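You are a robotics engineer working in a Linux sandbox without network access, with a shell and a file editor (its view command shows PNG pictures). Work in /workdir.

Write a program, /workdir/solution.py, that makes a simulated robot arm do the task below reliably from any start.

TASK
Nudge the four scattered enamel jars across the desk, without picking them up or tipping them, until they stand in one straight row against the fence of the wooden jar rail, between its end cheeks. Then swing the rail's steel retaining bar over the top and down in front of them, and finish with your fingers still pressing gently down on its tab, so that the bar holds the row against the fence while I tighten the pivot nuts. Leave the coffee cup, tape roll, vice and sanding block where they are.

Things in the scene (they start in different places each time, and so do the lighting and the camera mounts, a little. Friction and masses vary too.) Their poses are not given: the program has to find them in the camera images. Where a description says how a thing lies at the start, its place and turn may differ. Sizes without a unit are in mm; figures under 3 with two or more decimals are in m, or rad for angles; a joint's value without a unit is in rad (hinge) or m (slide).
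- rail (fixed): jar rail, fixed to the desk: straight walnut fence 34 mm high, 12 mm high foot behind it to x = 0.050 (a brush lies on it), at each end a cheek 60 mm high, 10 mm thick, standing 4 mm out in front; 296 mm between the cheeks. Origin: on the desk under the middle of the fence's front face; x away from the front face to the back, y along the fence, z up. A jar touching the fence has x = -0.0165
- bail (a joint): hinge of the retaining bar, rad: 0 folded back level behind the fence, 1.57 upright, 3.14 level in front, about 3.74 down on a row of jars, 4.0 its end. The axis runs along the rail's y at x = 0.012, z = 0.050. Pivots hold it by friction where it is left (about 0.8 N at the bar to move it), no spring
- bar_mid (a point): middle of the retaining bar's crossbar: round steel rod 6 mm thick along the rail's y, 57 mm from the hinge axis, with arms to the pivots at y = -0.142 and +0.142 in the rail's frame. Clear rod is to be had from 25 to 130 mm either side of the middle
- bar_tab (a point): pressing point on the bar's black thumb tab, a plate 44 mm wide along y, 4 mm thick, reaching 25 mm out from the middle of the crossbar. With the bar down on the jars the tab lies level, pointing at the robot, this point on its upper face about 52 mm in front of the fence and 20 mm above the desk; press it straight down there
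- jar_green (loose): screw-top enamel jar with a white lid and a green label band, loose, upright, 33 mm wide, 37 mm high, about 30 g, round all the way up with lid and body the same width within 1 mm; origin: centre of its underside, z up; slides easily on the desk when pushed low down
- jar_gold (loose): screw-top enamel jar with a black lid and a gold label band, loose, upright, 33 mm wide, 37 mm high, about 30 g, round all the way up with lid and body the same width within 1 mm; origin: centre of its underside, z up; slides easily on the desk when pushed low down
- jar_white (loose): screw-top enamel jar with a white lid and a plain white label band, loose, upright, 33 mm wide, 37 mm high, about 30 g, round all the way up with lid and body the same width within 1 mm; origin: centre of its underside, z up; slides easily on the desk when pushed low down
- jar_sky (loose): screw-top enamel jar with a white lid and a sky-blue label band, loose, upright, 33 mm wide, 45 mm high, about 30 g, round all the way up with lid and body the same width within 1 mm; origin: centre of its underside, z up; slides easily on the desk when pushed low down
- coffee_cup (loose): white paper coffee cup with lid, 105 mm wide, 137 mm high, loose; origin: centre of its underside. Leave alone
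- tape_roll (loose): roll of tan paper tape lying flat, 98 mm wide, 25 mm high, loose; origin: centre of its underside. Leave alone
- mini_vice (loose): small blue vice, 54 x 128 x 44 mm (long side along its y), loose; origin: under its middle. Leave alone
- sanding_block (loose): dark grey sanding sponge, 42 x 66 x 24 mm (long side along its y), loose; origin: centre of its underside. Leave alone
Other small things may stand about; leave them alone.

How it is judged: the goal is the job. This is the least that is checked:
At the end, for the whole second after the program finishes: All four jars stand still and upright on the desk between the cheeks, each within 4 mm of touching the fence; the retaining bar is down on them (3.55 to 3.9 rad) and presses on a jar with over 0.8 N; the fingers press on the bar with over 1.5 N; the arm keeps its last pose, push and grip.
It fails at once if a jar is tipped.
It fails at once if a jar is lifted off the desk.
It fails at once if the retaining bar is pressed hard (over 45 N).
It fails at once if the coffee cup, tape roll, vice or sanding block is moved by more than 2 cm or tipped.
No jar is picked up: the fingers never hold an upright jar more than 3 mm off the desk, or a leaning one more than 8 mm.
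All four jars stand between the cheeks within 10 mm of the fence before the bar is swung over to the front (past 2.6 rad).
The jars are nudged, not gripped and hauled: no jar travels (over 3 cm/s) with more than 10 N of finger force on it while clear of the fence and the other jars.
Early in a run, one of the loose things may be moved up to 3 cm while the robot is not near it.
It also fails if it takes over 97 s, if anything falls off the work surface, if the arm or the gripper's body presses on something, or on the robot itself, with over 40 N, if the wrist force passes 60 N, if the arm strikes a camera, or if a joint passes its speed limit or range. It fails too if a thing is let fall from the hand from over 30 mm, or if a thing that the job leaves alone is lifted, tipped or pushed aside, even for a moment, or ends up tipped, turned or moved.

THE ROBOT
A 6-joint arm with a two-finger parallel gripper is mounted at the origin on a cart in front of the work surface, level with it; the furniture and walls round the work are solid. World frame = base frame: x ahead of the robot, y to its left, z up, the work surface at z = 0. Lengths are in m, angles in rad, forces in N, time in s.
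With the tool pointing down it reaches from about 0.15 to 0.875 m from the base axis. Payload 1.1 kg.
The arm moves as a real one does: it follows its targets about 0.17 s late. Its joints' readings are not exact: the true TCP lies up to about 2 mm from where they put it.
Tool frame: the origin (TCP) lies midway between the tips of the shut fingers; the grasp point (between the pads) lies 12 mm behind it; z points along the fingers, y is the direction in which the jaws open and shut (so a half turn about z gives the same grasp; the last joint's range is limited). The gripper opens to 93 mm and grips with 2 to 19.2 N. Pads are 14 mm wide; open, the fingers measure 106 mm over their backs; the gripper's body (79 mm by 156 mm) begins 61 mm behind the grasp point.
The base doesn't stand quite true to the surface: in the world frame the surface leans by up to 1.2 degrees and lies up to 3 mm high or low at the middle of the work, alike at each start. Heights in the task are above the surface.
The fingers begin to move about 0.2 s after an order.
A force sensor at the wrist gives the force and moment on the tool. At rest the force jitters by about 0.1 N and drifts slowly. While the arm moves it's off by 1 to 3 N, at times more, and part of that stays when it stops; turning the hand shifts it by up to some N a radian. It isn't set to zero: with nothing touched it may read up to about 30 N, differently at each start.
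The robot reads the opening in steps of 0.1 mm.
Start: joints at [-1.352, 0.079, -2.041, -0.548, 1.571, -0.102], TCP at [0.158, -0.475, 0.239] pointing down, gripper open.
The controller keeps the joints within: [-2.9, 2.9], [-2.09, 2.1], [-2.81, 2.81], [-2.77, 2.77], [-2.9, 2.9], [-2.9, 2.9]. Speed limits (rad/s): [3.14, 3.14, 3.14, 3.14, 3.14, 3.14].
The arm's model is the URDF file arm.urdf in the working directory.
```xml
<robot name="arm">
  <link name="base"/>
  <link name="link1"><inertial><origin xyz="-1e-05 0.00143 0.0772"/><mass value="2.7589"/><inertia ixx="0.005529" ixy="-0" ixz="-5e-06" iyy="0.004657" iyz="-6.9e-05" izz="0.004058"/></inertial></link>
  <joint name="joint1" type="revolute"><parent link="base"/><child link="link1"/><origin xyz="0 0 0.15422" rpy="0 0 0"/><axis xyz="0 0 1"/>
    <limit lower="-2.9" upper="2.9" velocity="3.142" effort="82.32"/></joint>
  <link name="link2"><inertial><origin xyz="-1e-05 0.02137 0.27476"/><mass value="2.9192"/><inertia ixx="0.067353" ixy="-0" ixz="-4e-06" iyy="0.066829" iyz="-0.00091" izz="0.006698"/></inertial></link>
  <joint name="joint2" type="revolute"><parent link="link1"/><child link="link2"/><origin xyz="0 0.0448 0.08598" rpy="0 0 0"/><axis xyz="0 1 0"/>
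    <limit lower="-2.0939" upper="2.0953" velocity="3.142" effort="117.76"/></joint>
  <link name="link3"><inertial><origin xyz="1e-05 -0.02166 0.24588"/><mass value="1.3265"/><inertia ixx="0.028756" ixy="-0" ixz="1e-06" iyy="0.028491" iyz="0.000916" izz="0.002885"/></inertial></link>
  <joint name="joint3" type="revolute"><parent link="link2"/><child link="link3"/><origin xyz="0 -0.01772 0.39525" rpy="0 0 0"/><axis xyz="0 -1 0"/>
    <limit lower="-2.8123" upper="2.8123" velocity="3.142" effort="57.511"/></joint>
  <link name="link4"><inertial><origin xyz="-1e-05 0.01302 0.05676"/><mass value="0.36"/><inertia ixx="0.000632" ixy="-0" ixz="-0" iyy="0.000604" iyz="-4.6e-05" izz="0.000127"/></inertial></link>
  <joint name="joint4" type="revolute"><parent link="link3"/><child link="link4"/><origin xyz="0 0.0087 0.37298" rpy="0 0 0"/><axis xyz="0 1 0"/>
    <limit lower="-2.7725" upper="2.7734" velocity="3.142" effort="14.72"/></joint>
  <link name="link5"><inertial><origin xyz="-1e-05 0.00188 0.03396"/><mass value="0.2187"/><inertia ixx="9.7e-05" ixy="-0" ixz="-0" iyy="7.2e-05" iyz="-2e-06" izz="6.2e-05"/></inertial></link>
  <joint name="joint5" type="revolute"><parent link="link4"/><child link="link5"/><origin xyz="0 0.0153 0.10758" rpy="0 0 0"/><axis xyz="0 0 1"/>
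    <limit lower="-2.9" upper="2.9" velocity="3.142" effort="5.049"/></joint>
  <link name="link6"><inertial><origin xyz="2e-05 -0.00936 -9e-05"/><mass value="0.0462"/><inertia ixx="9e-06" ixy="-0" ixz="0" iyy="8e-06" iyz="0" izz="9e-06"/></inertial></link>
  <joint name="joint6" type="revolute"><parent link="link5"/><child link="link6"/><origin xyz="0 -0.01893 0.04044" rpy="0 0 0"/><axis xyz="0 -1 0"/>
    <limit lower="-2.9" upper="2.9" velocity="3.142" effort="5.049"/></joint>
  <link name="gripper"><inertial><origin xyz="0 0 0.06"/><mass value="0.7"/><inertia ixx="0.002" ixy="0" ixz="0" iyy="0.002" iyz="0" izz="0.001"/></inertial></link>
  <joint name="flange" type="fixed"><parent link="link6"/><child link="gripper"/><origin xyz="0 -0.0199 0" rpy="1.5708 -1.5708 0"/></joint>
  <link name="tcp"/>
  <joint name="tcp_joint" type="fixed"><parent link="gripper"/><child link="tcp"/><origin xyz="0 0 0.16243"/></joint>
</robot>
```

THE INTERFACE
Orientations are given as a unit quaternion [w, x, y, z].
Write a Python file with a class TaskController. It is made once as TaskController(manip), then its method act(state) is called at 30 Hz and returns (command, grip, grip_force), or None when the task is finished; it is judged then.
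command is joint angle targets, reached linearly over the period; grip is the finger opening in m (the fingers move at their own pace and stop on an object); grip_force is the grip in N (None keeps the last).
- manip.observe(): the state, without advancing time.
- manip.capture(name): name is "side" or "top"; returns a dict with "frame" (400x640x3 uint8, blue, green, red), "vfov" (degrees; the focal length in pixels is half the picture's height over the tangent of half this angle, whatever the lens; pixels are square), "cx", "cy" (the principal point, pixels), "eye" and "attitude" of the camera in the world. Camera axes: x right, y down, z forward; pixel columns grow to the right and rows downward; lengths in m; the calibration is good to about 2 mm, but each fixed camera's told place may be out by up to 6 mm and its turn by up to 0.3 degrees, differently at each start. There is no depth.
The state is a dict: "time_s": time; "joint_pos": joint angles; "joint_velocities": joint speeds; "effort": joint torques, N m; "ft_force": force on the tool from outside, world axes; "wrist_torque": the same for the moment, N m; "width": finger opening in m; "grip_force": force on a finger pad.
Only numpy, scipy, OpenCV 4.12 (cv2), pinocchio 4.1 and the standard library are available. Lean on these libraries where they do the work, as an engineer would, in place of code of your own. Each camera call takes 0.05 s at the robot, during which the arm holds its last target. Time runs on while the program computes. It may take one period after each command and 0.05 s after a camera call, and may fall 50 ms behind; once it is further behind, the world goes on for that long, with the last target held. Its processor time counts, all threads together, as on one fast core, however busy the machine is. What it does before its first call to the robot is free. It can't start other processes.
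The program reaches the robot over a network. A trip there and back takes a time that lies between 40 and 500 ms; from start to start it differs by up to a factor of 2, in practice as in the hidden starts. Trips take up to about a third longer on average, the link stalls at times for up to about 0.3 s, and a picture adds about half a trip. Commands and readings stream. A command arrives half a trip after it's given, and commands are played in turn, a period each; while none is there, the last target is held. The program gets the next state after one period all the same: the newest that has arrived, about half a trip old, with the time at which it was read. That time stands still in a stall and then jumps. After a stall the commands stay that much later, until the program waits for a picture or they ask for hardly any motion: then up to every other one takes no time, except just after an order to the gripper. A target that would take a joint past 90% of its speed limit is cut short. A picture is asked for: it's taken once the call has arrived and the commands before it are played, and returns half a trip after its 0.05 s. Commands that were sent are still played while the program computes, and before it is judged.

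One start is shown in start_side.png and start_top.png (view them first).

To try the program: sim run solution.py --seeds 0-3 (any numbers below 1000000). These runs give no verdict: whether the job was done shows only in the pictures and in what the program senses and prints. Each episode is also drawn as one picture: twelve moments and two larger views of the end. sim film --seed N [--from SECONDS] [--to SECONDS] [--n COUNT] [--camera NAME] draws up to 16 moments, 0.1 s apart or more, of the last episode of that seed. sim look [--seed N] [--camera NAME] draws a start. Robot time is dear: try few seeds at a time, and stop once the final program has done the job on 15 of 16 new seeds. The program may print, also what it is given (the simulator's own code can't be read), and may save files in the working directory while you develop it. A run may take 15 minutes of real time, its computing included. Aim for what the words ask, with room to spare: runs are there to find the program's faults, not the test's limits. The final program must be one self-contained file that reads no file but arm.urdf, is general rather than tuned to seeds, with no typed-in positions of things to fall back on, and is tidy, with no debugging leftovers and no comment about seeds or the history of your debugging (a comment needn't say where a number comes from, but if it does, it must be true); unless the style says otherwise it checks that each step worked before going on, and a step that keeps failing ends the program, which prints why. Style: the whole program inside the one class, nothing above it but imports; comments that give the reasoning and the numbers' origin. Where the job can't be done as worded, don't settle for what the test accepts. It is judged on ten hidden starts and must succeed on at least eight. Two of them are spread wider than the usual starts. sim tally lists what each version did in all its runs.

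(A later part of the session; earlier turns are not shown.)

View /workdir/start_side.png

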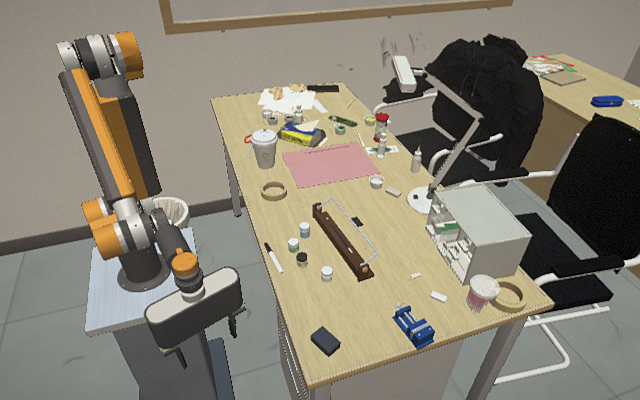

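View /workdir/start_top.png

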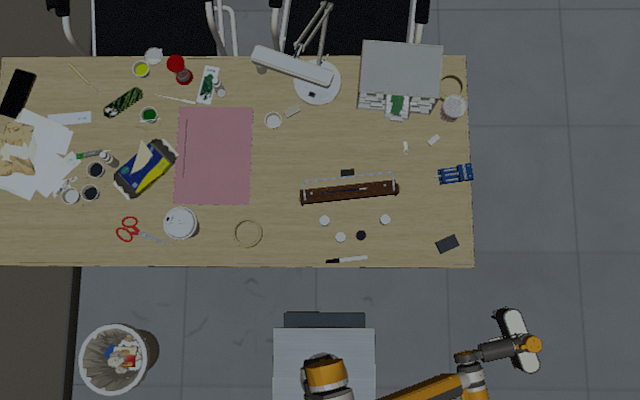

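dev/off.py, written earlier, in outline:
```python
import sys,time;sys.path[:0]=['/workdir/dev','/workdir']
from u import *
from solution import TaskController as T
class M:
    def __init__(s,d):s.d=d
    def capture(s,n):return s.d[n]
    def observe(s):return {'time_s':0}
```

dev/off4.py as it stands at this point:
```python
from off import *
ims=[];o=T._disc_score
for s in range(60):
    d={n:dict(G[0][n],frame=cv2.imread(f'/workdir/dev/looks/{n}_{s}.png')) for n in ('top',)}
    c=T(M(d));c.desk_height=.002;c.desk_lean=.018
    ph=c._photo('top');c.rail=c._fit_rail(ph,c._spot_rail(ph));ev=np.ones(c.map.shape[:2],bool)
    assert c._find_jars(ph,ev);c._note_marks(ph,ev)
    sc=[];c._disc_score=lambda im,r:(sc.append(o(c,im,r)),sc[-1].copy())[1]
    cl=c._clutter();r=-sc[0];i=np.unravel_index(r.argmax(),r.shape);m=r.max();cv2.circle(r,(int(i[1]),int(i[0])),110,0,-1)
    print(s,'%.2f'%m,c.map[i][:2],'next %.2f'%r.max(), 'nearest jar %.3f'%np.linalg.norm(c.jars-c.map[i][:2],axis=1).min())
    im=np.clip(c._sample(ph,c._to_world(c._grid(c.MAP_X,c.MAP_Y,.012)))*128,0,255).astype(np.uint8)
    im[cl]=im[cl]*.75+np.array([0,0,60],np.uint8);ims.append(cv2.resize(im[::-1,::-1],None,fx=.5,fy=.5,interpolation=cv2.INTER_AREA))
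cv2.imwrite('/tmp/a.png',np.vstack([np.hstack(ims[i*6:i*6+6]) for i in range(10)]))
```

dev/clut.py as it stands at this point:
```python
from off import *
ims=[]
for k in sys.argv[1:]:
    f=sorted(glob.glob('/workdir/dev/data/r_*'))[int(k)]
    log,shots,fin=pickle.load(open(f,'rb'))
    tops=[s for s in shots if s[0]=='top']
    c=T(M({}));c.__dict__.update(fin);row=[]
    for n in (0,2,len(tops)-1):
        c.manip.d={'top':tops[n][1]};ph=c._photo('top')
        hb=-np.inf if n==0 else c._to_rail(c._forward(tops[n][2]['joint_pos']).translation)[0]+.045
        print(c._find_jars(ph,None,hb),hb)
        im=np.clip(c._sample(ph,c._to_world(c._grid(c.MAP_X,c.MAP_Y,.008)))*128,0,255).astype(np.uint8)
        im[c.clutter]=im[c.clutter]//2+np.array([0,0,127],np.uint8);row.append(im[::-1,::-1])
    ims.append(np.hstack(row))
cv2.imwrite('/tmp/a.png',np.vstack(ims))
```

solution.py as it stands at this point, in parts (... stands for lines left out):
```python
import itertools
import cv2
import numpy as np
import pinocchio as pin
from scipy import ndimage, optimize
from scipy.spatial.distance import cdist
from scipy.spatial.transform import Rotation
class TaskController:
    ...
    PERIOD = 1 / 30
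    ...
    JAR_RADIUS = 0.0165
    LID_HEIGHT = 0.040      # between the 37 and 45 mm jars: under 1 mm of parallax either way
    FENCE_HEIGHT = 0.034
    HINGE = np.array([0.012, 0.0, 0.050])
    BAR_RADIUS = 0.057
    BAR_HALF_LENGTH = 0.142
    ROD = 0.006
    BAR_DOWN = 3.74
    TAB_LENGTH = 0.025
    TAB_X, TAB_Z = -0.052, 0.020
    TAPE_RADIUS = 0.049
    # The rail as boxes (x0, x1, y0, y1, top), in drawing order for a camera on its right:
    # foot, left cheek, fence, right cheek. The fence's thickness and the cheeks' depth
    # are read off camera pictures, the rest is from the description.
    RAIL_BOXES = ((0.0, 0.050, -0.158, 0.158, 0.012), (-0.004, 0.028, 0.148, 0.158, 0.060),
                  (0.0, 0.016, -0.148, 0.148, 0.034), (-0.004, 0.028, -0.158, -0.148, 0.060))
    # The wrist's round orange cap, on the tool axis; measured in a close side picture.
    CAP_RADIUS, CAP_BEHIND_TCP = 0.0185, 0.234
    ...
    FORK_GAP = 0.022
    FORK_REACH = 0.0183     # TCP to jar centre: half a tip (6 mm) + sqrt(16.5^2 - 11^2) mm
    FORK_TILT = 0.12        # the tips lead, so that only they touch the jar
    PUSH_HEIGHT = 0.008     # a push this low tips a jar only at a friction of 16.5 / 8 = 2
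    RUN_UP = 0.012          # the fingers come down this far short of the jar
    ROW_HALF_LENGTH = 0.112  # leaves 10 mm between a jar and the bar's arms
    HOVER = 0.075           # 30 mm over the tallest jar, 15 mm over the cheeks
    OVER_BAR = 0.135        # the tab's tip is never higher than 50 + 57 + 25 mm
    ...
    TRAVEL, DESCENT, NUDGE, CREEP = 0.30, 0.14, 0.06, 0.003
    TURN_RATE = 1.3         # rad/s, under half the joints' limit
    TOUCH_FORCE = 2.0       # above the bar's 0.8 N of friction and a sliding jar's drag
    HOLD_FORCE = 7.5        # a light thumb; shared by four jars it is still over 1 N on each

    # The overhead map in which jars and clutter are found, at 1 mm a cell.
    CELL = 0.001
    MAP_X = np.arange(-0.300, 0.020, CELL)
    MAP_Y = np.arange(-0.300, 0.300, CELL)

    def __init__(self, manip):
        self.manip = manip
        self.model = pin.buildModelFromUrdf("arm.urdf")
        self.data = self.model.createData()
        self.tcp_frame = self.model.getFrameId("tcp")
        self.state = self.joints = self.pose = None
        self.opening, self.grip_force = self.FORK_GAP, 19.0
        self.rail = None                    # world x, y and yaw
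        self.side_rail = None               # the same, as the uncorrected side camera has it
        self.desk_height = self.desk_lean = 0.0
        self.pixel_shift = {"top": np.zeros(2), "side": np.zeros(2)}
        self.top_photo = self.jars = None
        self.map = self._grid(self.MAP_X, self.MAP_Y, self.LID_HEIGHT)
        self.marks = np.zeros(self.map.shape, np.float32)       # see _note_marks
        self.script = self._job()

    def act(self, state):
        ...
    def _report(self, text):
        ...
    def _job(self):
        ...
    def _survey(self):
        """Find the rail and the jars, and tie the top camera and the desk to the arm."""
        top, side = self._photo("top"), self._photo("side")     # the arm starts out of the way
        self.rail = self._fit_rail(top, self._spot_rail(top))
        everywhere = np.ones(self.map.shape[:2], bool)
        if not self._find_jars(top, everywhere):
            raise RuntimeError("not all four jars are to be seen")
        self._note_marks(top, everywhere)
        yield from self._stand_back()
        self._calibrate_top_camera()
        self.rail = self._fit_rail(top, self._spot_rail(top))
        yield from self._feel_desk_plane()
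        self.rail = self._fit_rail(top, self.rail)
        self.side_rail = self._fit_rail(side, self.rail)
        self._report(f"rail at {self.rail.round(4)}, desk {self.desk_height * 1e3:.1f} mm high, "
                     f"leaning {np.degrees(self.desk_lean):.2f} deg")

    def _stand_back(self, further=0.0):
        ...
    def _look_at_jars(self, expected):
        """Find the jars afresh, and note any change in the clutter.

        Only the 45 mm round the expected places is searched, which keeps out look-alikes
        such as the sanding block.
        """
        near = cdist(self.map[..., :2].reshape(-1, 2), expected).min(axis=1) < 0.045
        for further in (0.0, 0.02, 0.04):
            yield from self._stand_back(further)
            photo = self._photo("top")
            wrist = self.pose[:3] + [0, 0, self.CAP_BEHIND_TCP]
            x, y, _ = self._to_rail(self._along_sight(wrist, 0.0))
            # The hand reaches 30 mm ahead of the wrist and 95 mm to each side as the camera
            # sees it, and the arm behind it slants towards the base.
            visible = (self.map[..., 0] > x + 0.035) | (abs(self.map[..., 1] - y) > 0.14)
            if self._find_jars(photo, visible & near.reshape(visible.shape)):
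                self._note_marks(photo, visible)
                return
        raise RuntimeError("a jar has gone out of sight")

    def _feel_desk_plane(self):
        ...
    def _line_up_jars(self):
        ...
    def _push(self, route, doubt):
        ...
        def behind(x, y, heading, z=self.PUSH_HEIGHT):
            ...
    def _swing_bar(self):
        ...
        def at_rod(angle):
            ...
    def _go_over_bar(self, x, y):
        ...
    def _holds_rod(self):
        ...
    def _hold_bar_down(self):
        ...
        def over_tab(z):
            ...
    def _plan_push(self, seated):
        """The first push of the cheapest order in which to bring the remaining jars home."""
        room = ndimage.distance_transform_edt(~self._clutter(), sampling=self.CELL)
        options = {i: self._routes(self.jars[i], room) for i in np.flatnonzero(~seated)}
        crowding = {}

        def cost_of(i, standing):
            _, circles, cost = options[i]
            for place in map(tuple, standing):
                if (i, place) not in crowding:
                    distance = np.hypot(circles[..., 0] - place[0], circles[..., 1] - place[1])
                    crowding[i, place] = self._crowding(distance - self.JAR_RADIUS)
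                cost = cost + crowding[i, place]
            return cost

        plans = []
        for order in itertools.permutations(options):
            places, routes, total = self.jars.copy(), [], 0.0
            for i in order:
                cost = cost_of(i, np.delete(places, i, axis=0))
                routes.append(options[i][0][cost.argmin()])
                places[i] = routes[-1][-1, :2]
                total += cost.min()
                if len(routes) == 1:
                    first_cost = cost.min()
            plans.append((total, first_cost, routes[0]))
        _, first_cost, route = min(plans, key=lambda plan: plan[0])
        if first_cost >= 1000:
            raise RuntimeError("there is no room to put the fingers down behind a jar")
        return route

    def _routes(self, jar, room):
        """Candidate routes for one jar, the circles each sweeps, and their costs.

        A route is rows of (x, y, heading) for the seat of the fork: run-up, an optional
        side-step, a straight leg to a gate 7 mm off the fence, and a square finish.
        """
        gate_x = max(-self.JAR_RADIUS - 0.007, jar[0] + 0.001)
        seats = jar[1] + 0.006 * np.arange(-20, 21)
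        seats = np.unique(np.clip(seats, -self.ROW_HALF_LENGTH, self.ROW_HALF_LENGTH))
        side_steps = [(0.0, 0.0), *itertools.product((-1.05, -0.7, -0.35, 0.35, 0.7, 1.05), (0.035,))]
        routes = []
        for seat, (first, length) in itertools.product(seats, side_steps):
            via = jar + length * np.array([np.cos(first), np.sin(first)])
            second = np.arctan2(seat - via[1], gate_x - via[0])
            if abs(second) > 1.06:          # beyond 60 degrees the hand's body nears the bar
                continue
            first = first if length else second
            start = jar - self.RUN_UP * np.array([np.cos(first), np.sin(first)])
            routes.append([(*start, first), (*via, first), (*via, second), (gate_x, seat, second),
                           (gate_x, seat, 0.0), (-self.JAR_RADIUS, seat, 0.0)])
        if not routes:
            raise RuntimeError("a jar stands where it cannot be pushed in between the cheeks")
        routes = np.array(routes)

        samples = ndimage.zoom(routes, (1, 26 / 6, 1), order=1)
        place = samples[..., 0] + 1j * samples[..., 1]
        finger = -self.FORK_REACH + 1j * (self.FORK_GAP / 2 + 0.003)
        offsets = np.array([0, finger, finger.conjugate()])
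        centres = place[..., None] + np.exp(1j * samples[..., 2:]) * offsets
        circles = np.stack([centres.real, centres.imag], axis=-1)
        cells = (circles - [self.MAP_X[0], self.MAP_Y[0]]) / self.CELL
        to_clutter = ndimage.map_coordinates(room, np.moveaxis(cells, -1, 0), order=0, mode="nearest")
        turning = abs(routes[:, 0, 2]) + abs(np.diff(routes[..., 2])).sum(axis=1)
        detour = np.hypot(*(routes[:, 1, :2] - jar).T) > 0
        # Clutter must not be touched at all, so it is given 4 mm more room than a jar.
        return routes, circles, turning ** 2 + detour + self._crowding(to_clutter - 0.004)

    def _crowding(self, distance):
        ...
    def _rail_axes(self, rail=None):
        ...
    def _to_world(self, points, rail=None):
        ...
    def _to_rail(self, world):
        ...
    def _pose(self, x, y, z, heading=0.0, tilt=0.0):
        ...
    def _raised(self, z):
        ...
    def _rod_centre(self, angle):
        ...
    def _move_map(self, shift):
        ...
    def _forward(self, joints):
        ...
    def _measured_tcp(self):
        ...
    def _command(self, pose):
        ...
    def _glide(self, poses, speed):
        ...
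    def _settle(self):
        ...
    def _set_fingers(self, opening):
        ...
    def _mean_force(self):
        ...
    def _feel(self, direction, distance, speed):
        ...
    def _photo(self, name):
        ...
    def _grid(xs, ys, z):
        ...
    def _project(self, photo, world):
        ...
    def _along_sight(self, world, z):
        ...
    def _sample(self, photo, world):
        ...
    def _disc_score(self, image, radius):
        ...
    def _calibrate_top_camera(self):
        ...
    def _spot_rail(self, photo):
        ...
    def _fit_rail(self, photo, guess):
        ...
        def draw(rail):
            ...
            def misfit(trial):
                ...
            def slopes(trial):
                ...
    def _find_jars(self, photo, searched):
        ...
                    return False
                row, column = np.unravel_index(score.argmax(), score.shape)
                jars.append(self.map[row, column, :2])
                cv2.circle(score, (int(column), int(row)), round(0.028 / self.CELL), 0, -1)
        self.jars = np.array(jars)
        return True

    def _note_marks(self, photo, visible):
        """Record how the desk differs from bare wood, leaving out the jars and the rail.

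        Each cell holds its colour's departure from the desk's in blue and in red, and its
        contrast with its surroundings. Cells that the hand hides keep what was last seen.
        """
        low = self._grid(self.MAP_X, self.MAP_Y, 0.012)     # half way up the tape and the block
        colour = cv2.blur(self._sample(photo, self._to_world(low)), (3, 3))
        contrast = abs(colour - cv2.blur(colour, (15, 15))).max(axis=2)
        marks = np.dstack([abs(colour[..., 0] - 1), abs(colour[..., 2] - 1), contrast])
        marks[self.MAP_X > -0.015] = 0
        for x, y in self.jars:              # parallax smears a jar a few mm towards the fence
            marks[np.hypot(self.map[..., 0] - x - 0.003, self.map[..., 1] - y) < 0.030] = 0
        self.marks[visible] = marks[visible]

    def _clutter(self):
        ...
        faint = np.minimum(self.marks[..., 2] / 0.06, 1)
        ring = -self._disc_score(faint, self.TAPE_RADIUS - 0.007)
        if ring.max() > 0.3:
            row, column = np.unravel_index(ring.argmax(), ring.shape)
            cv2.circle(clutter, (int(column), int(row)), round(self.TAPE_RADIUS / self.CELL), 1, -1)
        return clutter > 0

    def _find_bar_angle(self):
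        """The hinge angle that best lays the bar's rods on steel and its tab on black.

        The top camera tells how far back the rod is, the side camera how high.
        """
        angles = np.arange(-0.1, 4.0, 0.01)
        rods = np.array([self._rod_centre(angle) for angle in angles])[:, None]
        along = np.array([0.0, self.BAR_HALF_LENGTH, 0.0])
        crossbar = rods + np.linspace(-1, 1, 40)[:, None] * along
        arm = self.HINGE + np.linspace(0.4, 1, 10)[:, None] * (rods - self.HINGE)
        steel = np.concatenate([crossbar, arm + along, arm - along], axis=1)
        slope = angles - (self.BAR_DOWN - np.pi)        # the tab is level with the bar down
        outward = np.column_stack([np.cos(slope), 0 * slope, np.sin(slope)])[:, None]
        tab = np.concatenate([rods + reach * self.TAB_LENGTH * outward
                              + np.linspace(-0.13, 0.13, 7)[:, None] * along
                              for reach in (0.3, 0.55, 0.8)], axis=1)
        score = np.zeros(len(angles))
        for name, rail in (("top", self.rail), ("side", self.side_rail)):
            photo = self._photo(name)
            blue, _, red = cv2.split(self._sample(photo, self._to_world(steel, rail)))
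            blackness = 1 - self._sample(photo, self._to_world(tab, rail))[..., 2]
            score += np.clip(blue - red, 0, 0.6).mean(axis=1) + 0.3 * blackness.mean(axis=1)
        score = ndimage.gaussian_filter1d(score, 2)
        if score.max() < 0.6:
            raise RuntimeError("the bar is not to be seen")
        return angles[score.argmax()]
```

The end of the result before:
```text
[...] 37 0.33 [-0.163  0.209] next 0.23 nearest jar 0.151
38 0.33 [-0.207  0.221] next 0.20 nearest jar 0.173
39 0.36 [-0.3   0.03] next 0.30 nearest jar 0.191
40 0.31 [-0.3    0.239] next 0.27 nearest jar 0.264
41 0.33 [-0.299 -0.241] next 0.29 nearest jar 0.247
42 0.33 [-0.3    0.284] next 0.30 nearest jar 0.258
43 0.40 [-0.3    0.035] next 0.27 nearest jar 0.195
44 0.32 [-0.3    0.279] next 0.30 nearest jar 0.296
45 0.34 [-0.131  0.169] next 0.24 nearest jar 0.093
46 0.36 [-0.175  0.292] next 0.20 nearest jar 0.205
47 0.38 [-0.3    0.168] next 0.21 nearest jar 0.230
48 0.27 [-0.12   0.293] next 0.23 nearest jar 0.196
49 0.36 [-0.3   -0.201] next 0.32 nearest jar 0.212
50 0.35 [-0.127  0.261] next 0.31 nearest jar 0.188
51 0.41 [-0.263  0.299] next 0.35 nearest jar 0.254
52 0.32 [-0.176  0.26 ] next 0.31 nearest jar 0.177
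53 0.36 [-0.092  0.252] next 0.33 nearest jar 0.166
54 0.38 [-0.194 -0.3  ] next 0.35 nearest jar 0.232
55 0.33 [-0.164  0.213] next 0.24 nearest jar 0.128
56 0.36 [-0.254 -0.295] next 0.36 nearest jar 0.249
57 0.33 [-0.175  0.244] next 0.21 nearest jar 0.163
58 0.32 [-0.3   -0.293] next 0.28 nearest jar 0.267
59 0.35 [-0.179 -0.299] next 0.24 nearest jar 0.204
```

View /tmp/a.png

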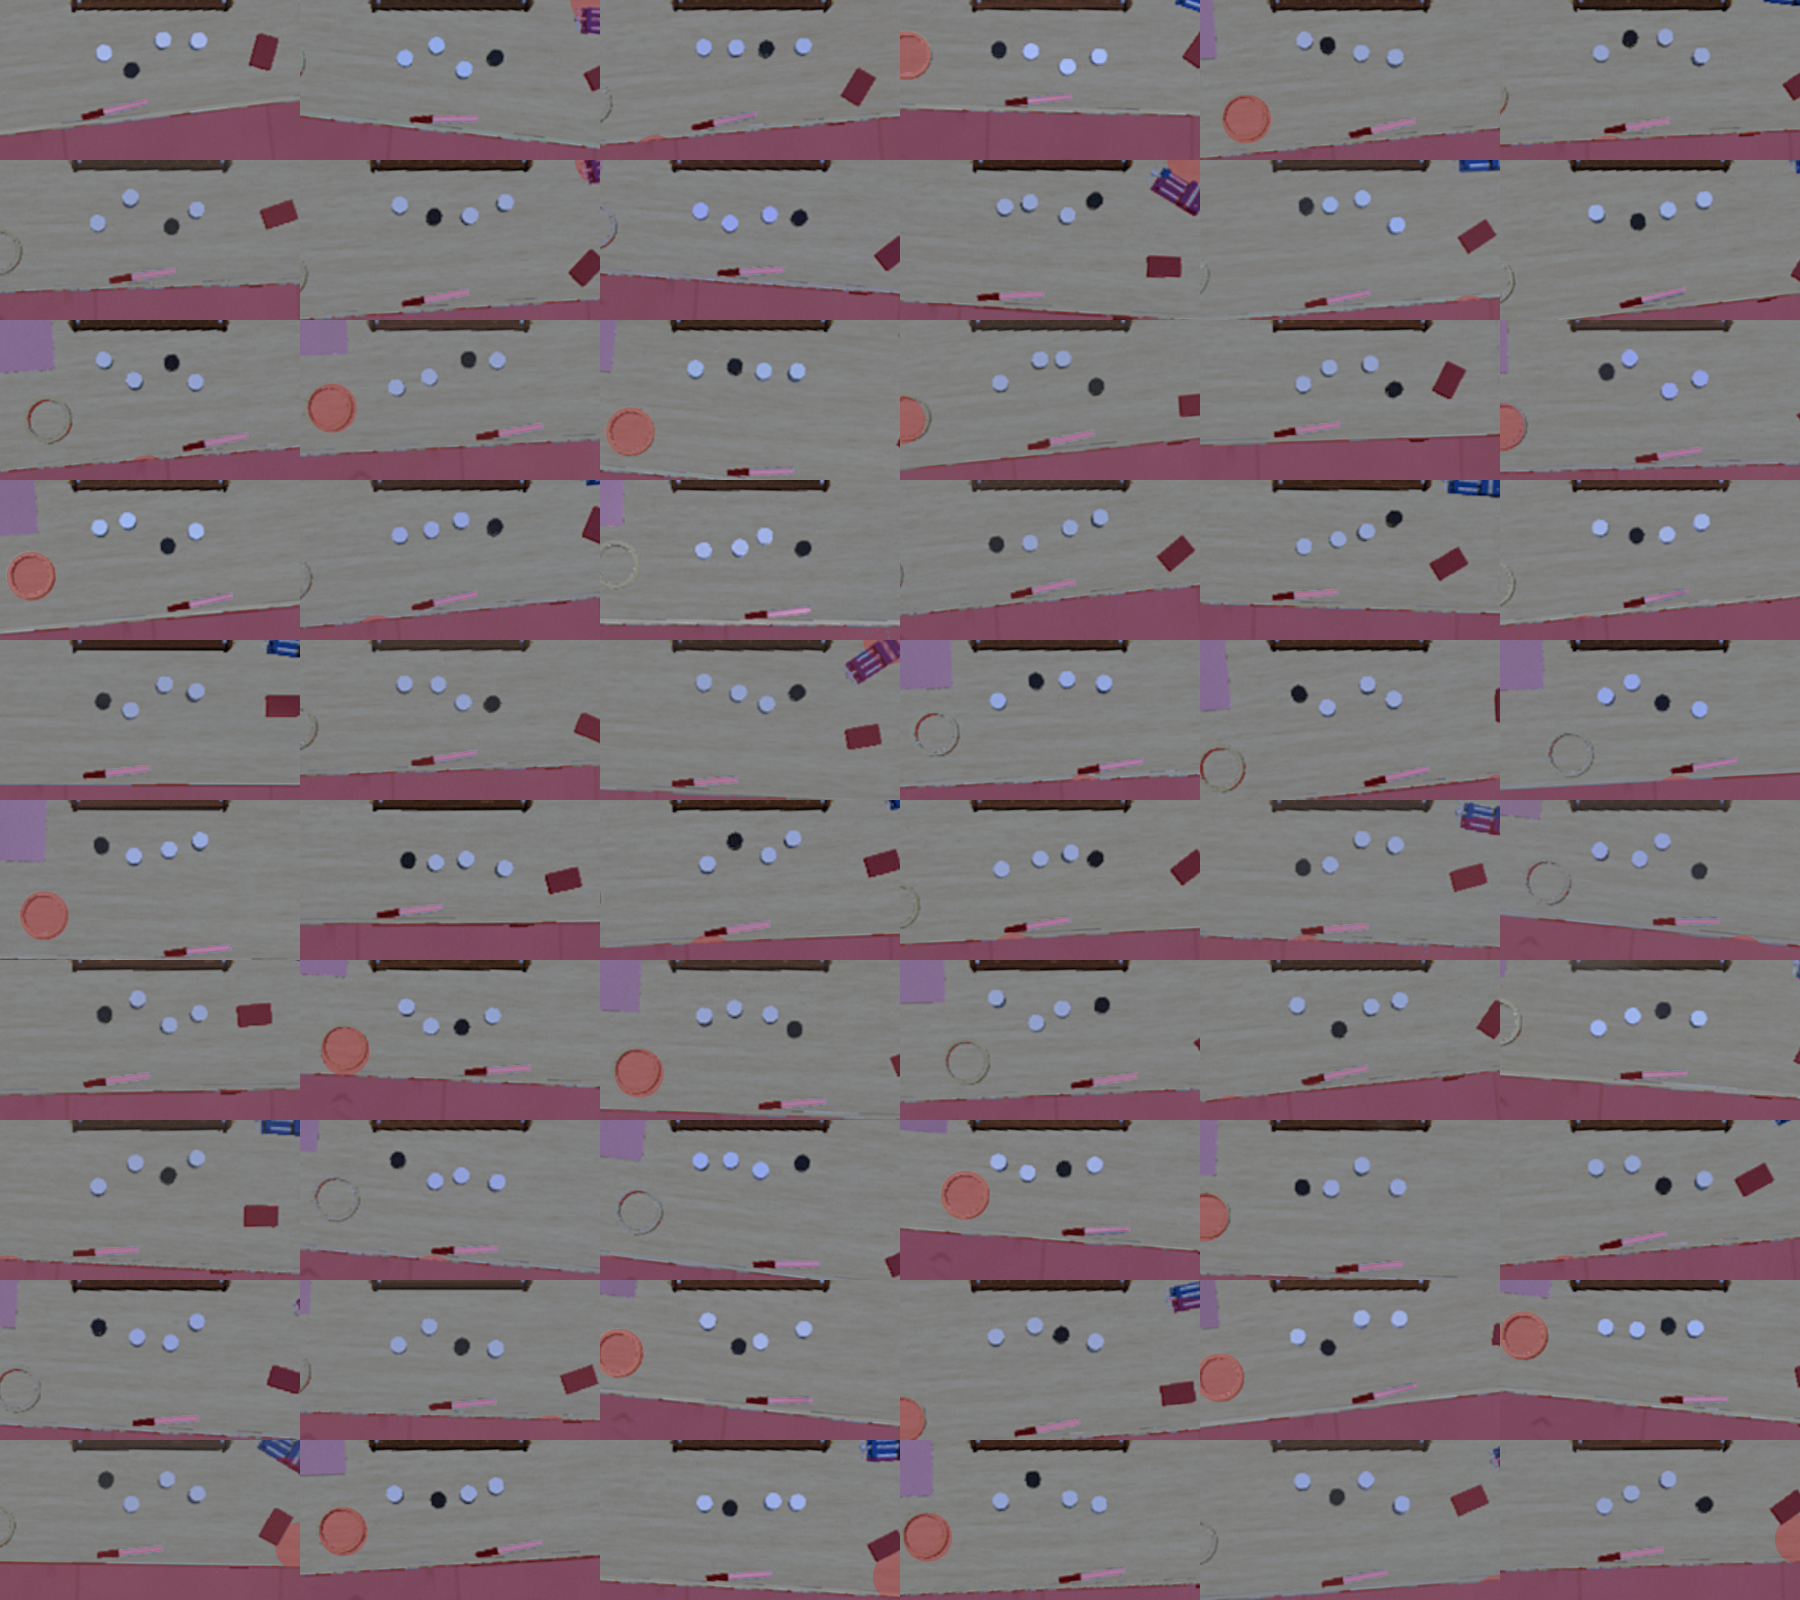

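```bash
cd /workdir; cat > dev/off5.py <<'E'
from off import *
ims=[]
for s in [4,6,12,13,14,18,20,27,28,29,30,35,37,38,39,41,43,44,45,48,50,52,53,55,57,58,3,16,0,34]:
    d={n:dict(G[0][n],frame=cv2.imread(f'/workdir/dev/looks/{n}_{s}.png')) for n in ('top',)}
    c=T(M(d));c.desk_height=.002;c.desk_lean=.018
    ph=c._photo('top');c.rail=c._fit_rail(ph,c._spot_rail(ph));ev=np.ones(c.map.shape[:2],bool);c._find_jars(ph,ev)
    g=c._sample(ph,c._to_world(c._grid(c.MAP_X,c.MAP_Y,.012))).mean(axis=2)
    g=cv2.blur(g,(2,2));k=np.ones((7,7));con=cv2.blur(cv2.morphologyEx(g,cv2.MORPH_GRADIENT,k),(5,5))
    free=np.ones(g.shape,bool);free[:150]=0;free[285:]=0;free[:,:180]=0;free[:,420:]=0
    for x,y in c.jars: free&=np.hypot(c.map[...,0]-x-.003,c.map[...,1]-y)>.032
    print(s,np.percentile(con[free],[50,99,99.9,100]))
    im=cv2.cvtColor(np.clip(g*128,0,255).astype(np.uint8),cv2.COLOR_GRAY2BGR)
    im[con>.09]=(0,255,255);im[con>.12]=(0,128,255);im[con>.16]=(0,0,255)
    ims.append(cv2.resize(im[::-1,::-1],None,fx=.6,fy=.6,interpolation=cv2.INTER_AREA))
cv2.imwrite('/tmp/a.png',np.vstack([np.hstack(ims[i*5:i*5+5]) for i in range(6)]))
E
OMP_NUM_THREADS=1 python3 dev/off5.py
```

View /tmp/a.png

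```text
4 [0.034 0.066 0.087 0.093]
6 [0.031 0.056 0.07  0.072]
12 [0.034 0.072 0.086 0.091]
13 [0.03  0.061 0.073 0.076]
14 [0.029 0.057 0.083 0.09 ]
18 [0.034 0.072 0.08  0.088]
20 [0.034 0.063 0.087 0.099]
27 [0.032 0.073 0.083 0.09 ]
28 [0.032 0.065 0.084 0.094]
29 [0.033 0.07  0.08  0.084]
30 [0.032 0.056 0.063 0.067]
35 [0.029 0.057 0.067 0.07 ]
37 [0.031 0.057 0.073 0.082]
38 [0.034 0.071 0.095 0.105]
39 [0.031 0.067 0.084 0.092]
41 [0.029 0.056 0.067 0.076]
43 [0.032 0.067 0.081 0.088]
44 [0.035 0.076 0.088 0.095]
45 [0.033 0.071 0.159 0.188]
48 [0.029 0.058 0.066 0.068]
50 [0.031 0.069 0.085 0.091]
52 [0.031 0.062 0.072 0.085]
53 [0.032 0.069 0.086 0.092]
55 [0.034 0.071 0.084 0.089]
57 [0.034 0.071 0.086 0.089]
58 [0.031 0.056 0.061 0.065]
3 [0.029 0.056 0.063 0.067]
16 [0.03  0.053 0.06  0.065]
0 [0.031 0.064 0.077 0.082]
34 [0.029 0.052 0.06  0.062]
```

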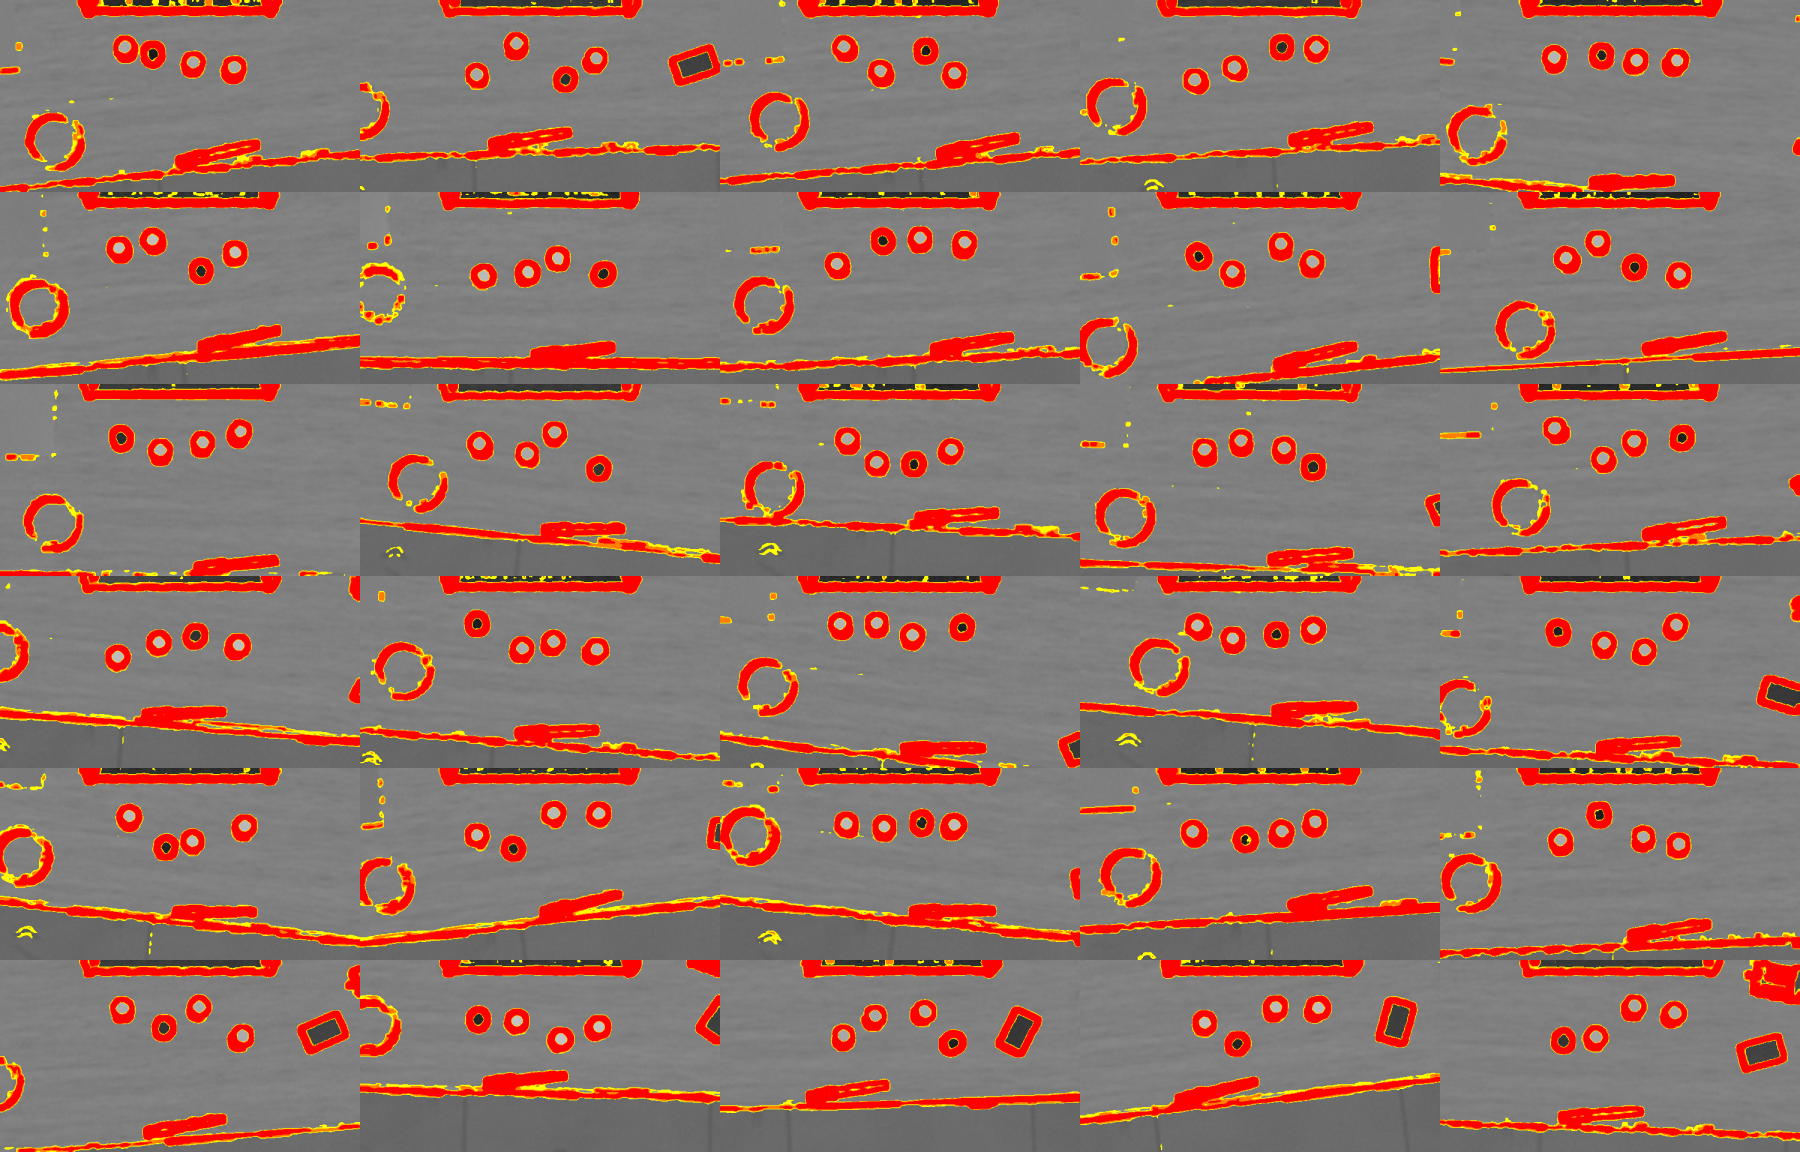

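```bash
cd /workdir; python3 - <<'E'
s=open('solution.py').read()
def rep(a,b):
    global s
    assert s.count(a)==1,(s.count(a),a); s=s.replace(a,b)
def between(a,b,new):
    global s
    i=s.index(a);j=s.index(b,i);s=s[:i]+new+s[j:]
rep("    TAPE_RADIUS = 0.049\n","")
rep("np.arange(-0.300, 0.020, CELL)","np.arange(-0.260, 0.020, CELL)")
rep("np.arange(-0.300, 0.300, CELL)","np.arange(-0.240, 0.240, CELL)")
rep("        self.marks = np.zeros(self.map.shape, np.float32)       # see _note_marks\n","        self.clutter = np.zeros(self.map.shape[:2], bool)\n")
rep("~self._clutter()","~self.clutter")
between("    def _note_marks","    def _find_bar_angle",'''    def _map_clutter(self, photo, visible):
        """Mark the things to be left alone. Cells that the hand hides keep their last state."""
        low = self._grid(self.MAP_X, self.MAP_Y, 0.012)     # half way up the tape and the block
        colour = cv2.blur(self._sample(photo, self._to_world(low)), (3, 3))
        # The tape roll has the desk's colour and shows only by its outline. In sample
        # pictures wood grain gave edges of up to 0.11. An outline spreads 5 mm outwards.
        edges = cv2.morphologyEx(colour.mean(axis=2), cv2.MORPH_GRADIENT, np.ones((7, 7)))
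        clutter = cv2.blur(edges, (5, 5)) > 0.13
        clutter |= (abs(colour[..., 0] - 1) > 0.35) | (abs(colour[..., 2] - 1) > 0.3)
        clutter[self.MAP_X > -0.018] = False                # the rail
        for x, y in self.jars:              # parallax smears a jar a few mm towards the fence
            clutter &= np.hypot(self.map[..., 0] - x - 0.002, self.map[..., 1] - y) > 0.033
        self.clutter[visible] = clutter[visible]

''')
s=s.replace("_note_marks","_map_clutter")
rep("""        # Clutter must not be touched at all, so it is given 4 mm more room than a jar.
        return routes, circles, turning ** 2 + detour + self._crowding(to_clutter - 0.004)""",
"""        # Clutter is mapped 5 mm too large; 2 mm of that is kept as extra room.
        return routes, circles, turning ** 2 + detour + self._crowding(to_clutter + 0.003)""")
rep("""            visible = (self.map[..., 0] > x + 0.035) |""","""            visible = (self.map[..., 0] > x + 0.042) |""")
rep("""            # The hand reaches 30 mm ahead of the wrist and 95 mm to each side as the camera
            # sees it, and the arm behind it slants towards the base.""","""            # As the camera sees it, the hand reaches about 30 mm ahead of the wrist and 95 mm
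            # to each side; the margins are for its outline and for the slanting arm.""")
open('solution.py','w').write(s)
E
cat > dev/clut.py <<'E'
from off import *
ims=[]
for k in sys.argv[1:]:
    f=sorted(glob.glob('/workdir/dev/data/r_*'))[int(k)]
    log,shots,fin=pickle.load(open(f,'rb'))
    tops=[s for s in shots if s[0]=='top']
    c=T(M({}));c.__dict__.update(fin);row=[]
    for n in [0]+list(range(2,len(tops))):
        c.manip.d={'top':tops[n][1]};ph=c._photo('top')
        w=c._forward(tops[n][2]['joint_pos']).translation+[0,0,c.CAP_BEHIND_TCP];x,y,_=c._to_rail(c._along_sight(w,0.))
        vis=(c.map[...,0]>x+.042)|(abs(c.map[...,1]-y)>.14)
        ok=c._find_jars(ph,vis|(c.map[...,0]>x+.03));c._map_clutter(ph,vis)
        im=np.clip(c._sample(ph,c._to_world(c._grid(c.MAP_X,c.MAP_Y,.012)))*128,0,255).astype(np.uint8)
        im[~vis]=im[~vis]*.7;im[c.clutter]=im[c.clutter]//2+np.array([0,0,127],np.uint8);row.append(im[::-1,::-1])
    ims.append(np.hstack([row[0],row[1],row[2],row[-1]]))
cv2.imwrite('/tmp/a.png',np.vstack(ims))
E
python3 dev/clut.py -4 -3 -2 -1
cat > dev/off4.py <<'E'
from off import *
for s in range(60):
    d={n:dict(G[0][n],frame=cv2.imread(f'/workdir/dev/looks/{n}_{s}.png')) for n in ('top',)}
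    c=T(M(d));c.desk_height=.002;c.desk_lean=.018
    ph=c._photo('top');c.rail=c._fit_rail(ph,c._spot_rail(ph));ev=np.ones(c.map.shape[:2],bool)
    assert c._find_jars(ph,ev);c._map_clutter(ph,ev)
    P=c.map[c.clutter][:,:2];from scipy.spatial.distance import cdist
    seated=np.zeros(4,bool);hs=[];dmin=cdist(c.jars,P).min() if len(P) else 1
    for _ in range(4):
        r=c._plan_push(seated);j=r[0,:2]+c.RUN_UP*np.array([np.cos(r[0,2]),np.sin(r[0,2])]);i=np.linalg.norm(c.jars-j,axis=1).argmin()
        hs.append(abs(r[:,2]).max());c.jars[i]=r[-1,:2];seated[i]=True
    print(s,'%.3f %.2f'%(dmin,max(hs)),end=' | ')
E
python3 dev/off4.py
```

View /tmp/a.png

```text
0 0.057 0.00 | 1 0.087 0.00 | 2 0.110 0.00 | 3 0.050 0.00 | 4 0.120 0.12 | 5 0.134 0.00 | 6 0.077 0.00 | 7 0.140 0.00 | 8 0.083 0.00 | 9 0.115 0.00 | 10 0.121 0.00 | 11 0.139 0.00 | 12 0.109 0.00 | 13 0.088 0.00 | 14 0.136 0.00 | 15 0.080 0.00 | 16 0.075 0.00 | 17 0.113 0.09 | 18 0.107 0.00 | 19 0.126 0.00 | 20 0.109 0.00 | 21 0.082 0.00 | 22 0.084 0.00 | 23 0.108 0.00 | 24 0.106 0.00 | 25 0.090 0.00 | 26 0.107 0.00 | 27 0.089 0.00 | 28 0.138 0.00 | 29 0.092 0.00 | 30 0.137 0.00 | 31 0.078 0.00 | 32 0.122 0.00 | 33 0.107 0.00 | 34 0.112 0.00 | 35 0.076 0.08 | 36 0.072 0.00 | 37 0.076 0.00 | 38 0.123 0.00 | 39 0.096 0.00 | 40 0.073 0.00 | 41 0.094 0.00 | 42 0.118 0.00 | 43 0.093 0.00 | 44 0.112 0.00 | 45 0.049 0.00 | 46 0.147 0.00 | 47 0.059 0.00 | 48 0.142 0.00 | 49 0.097 0.00 | 50 0.095 0.06 | 51 0.151 0.00 | 52 0.103 0.00 | 53 0.112 0.00 | 54 0.083 0.00 | 55 0.078 0.00 | 56 0.121 0.00 | 57 0.113 0.00 | 58 0.094 0.00 | 59 0.089 0.00 |
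```

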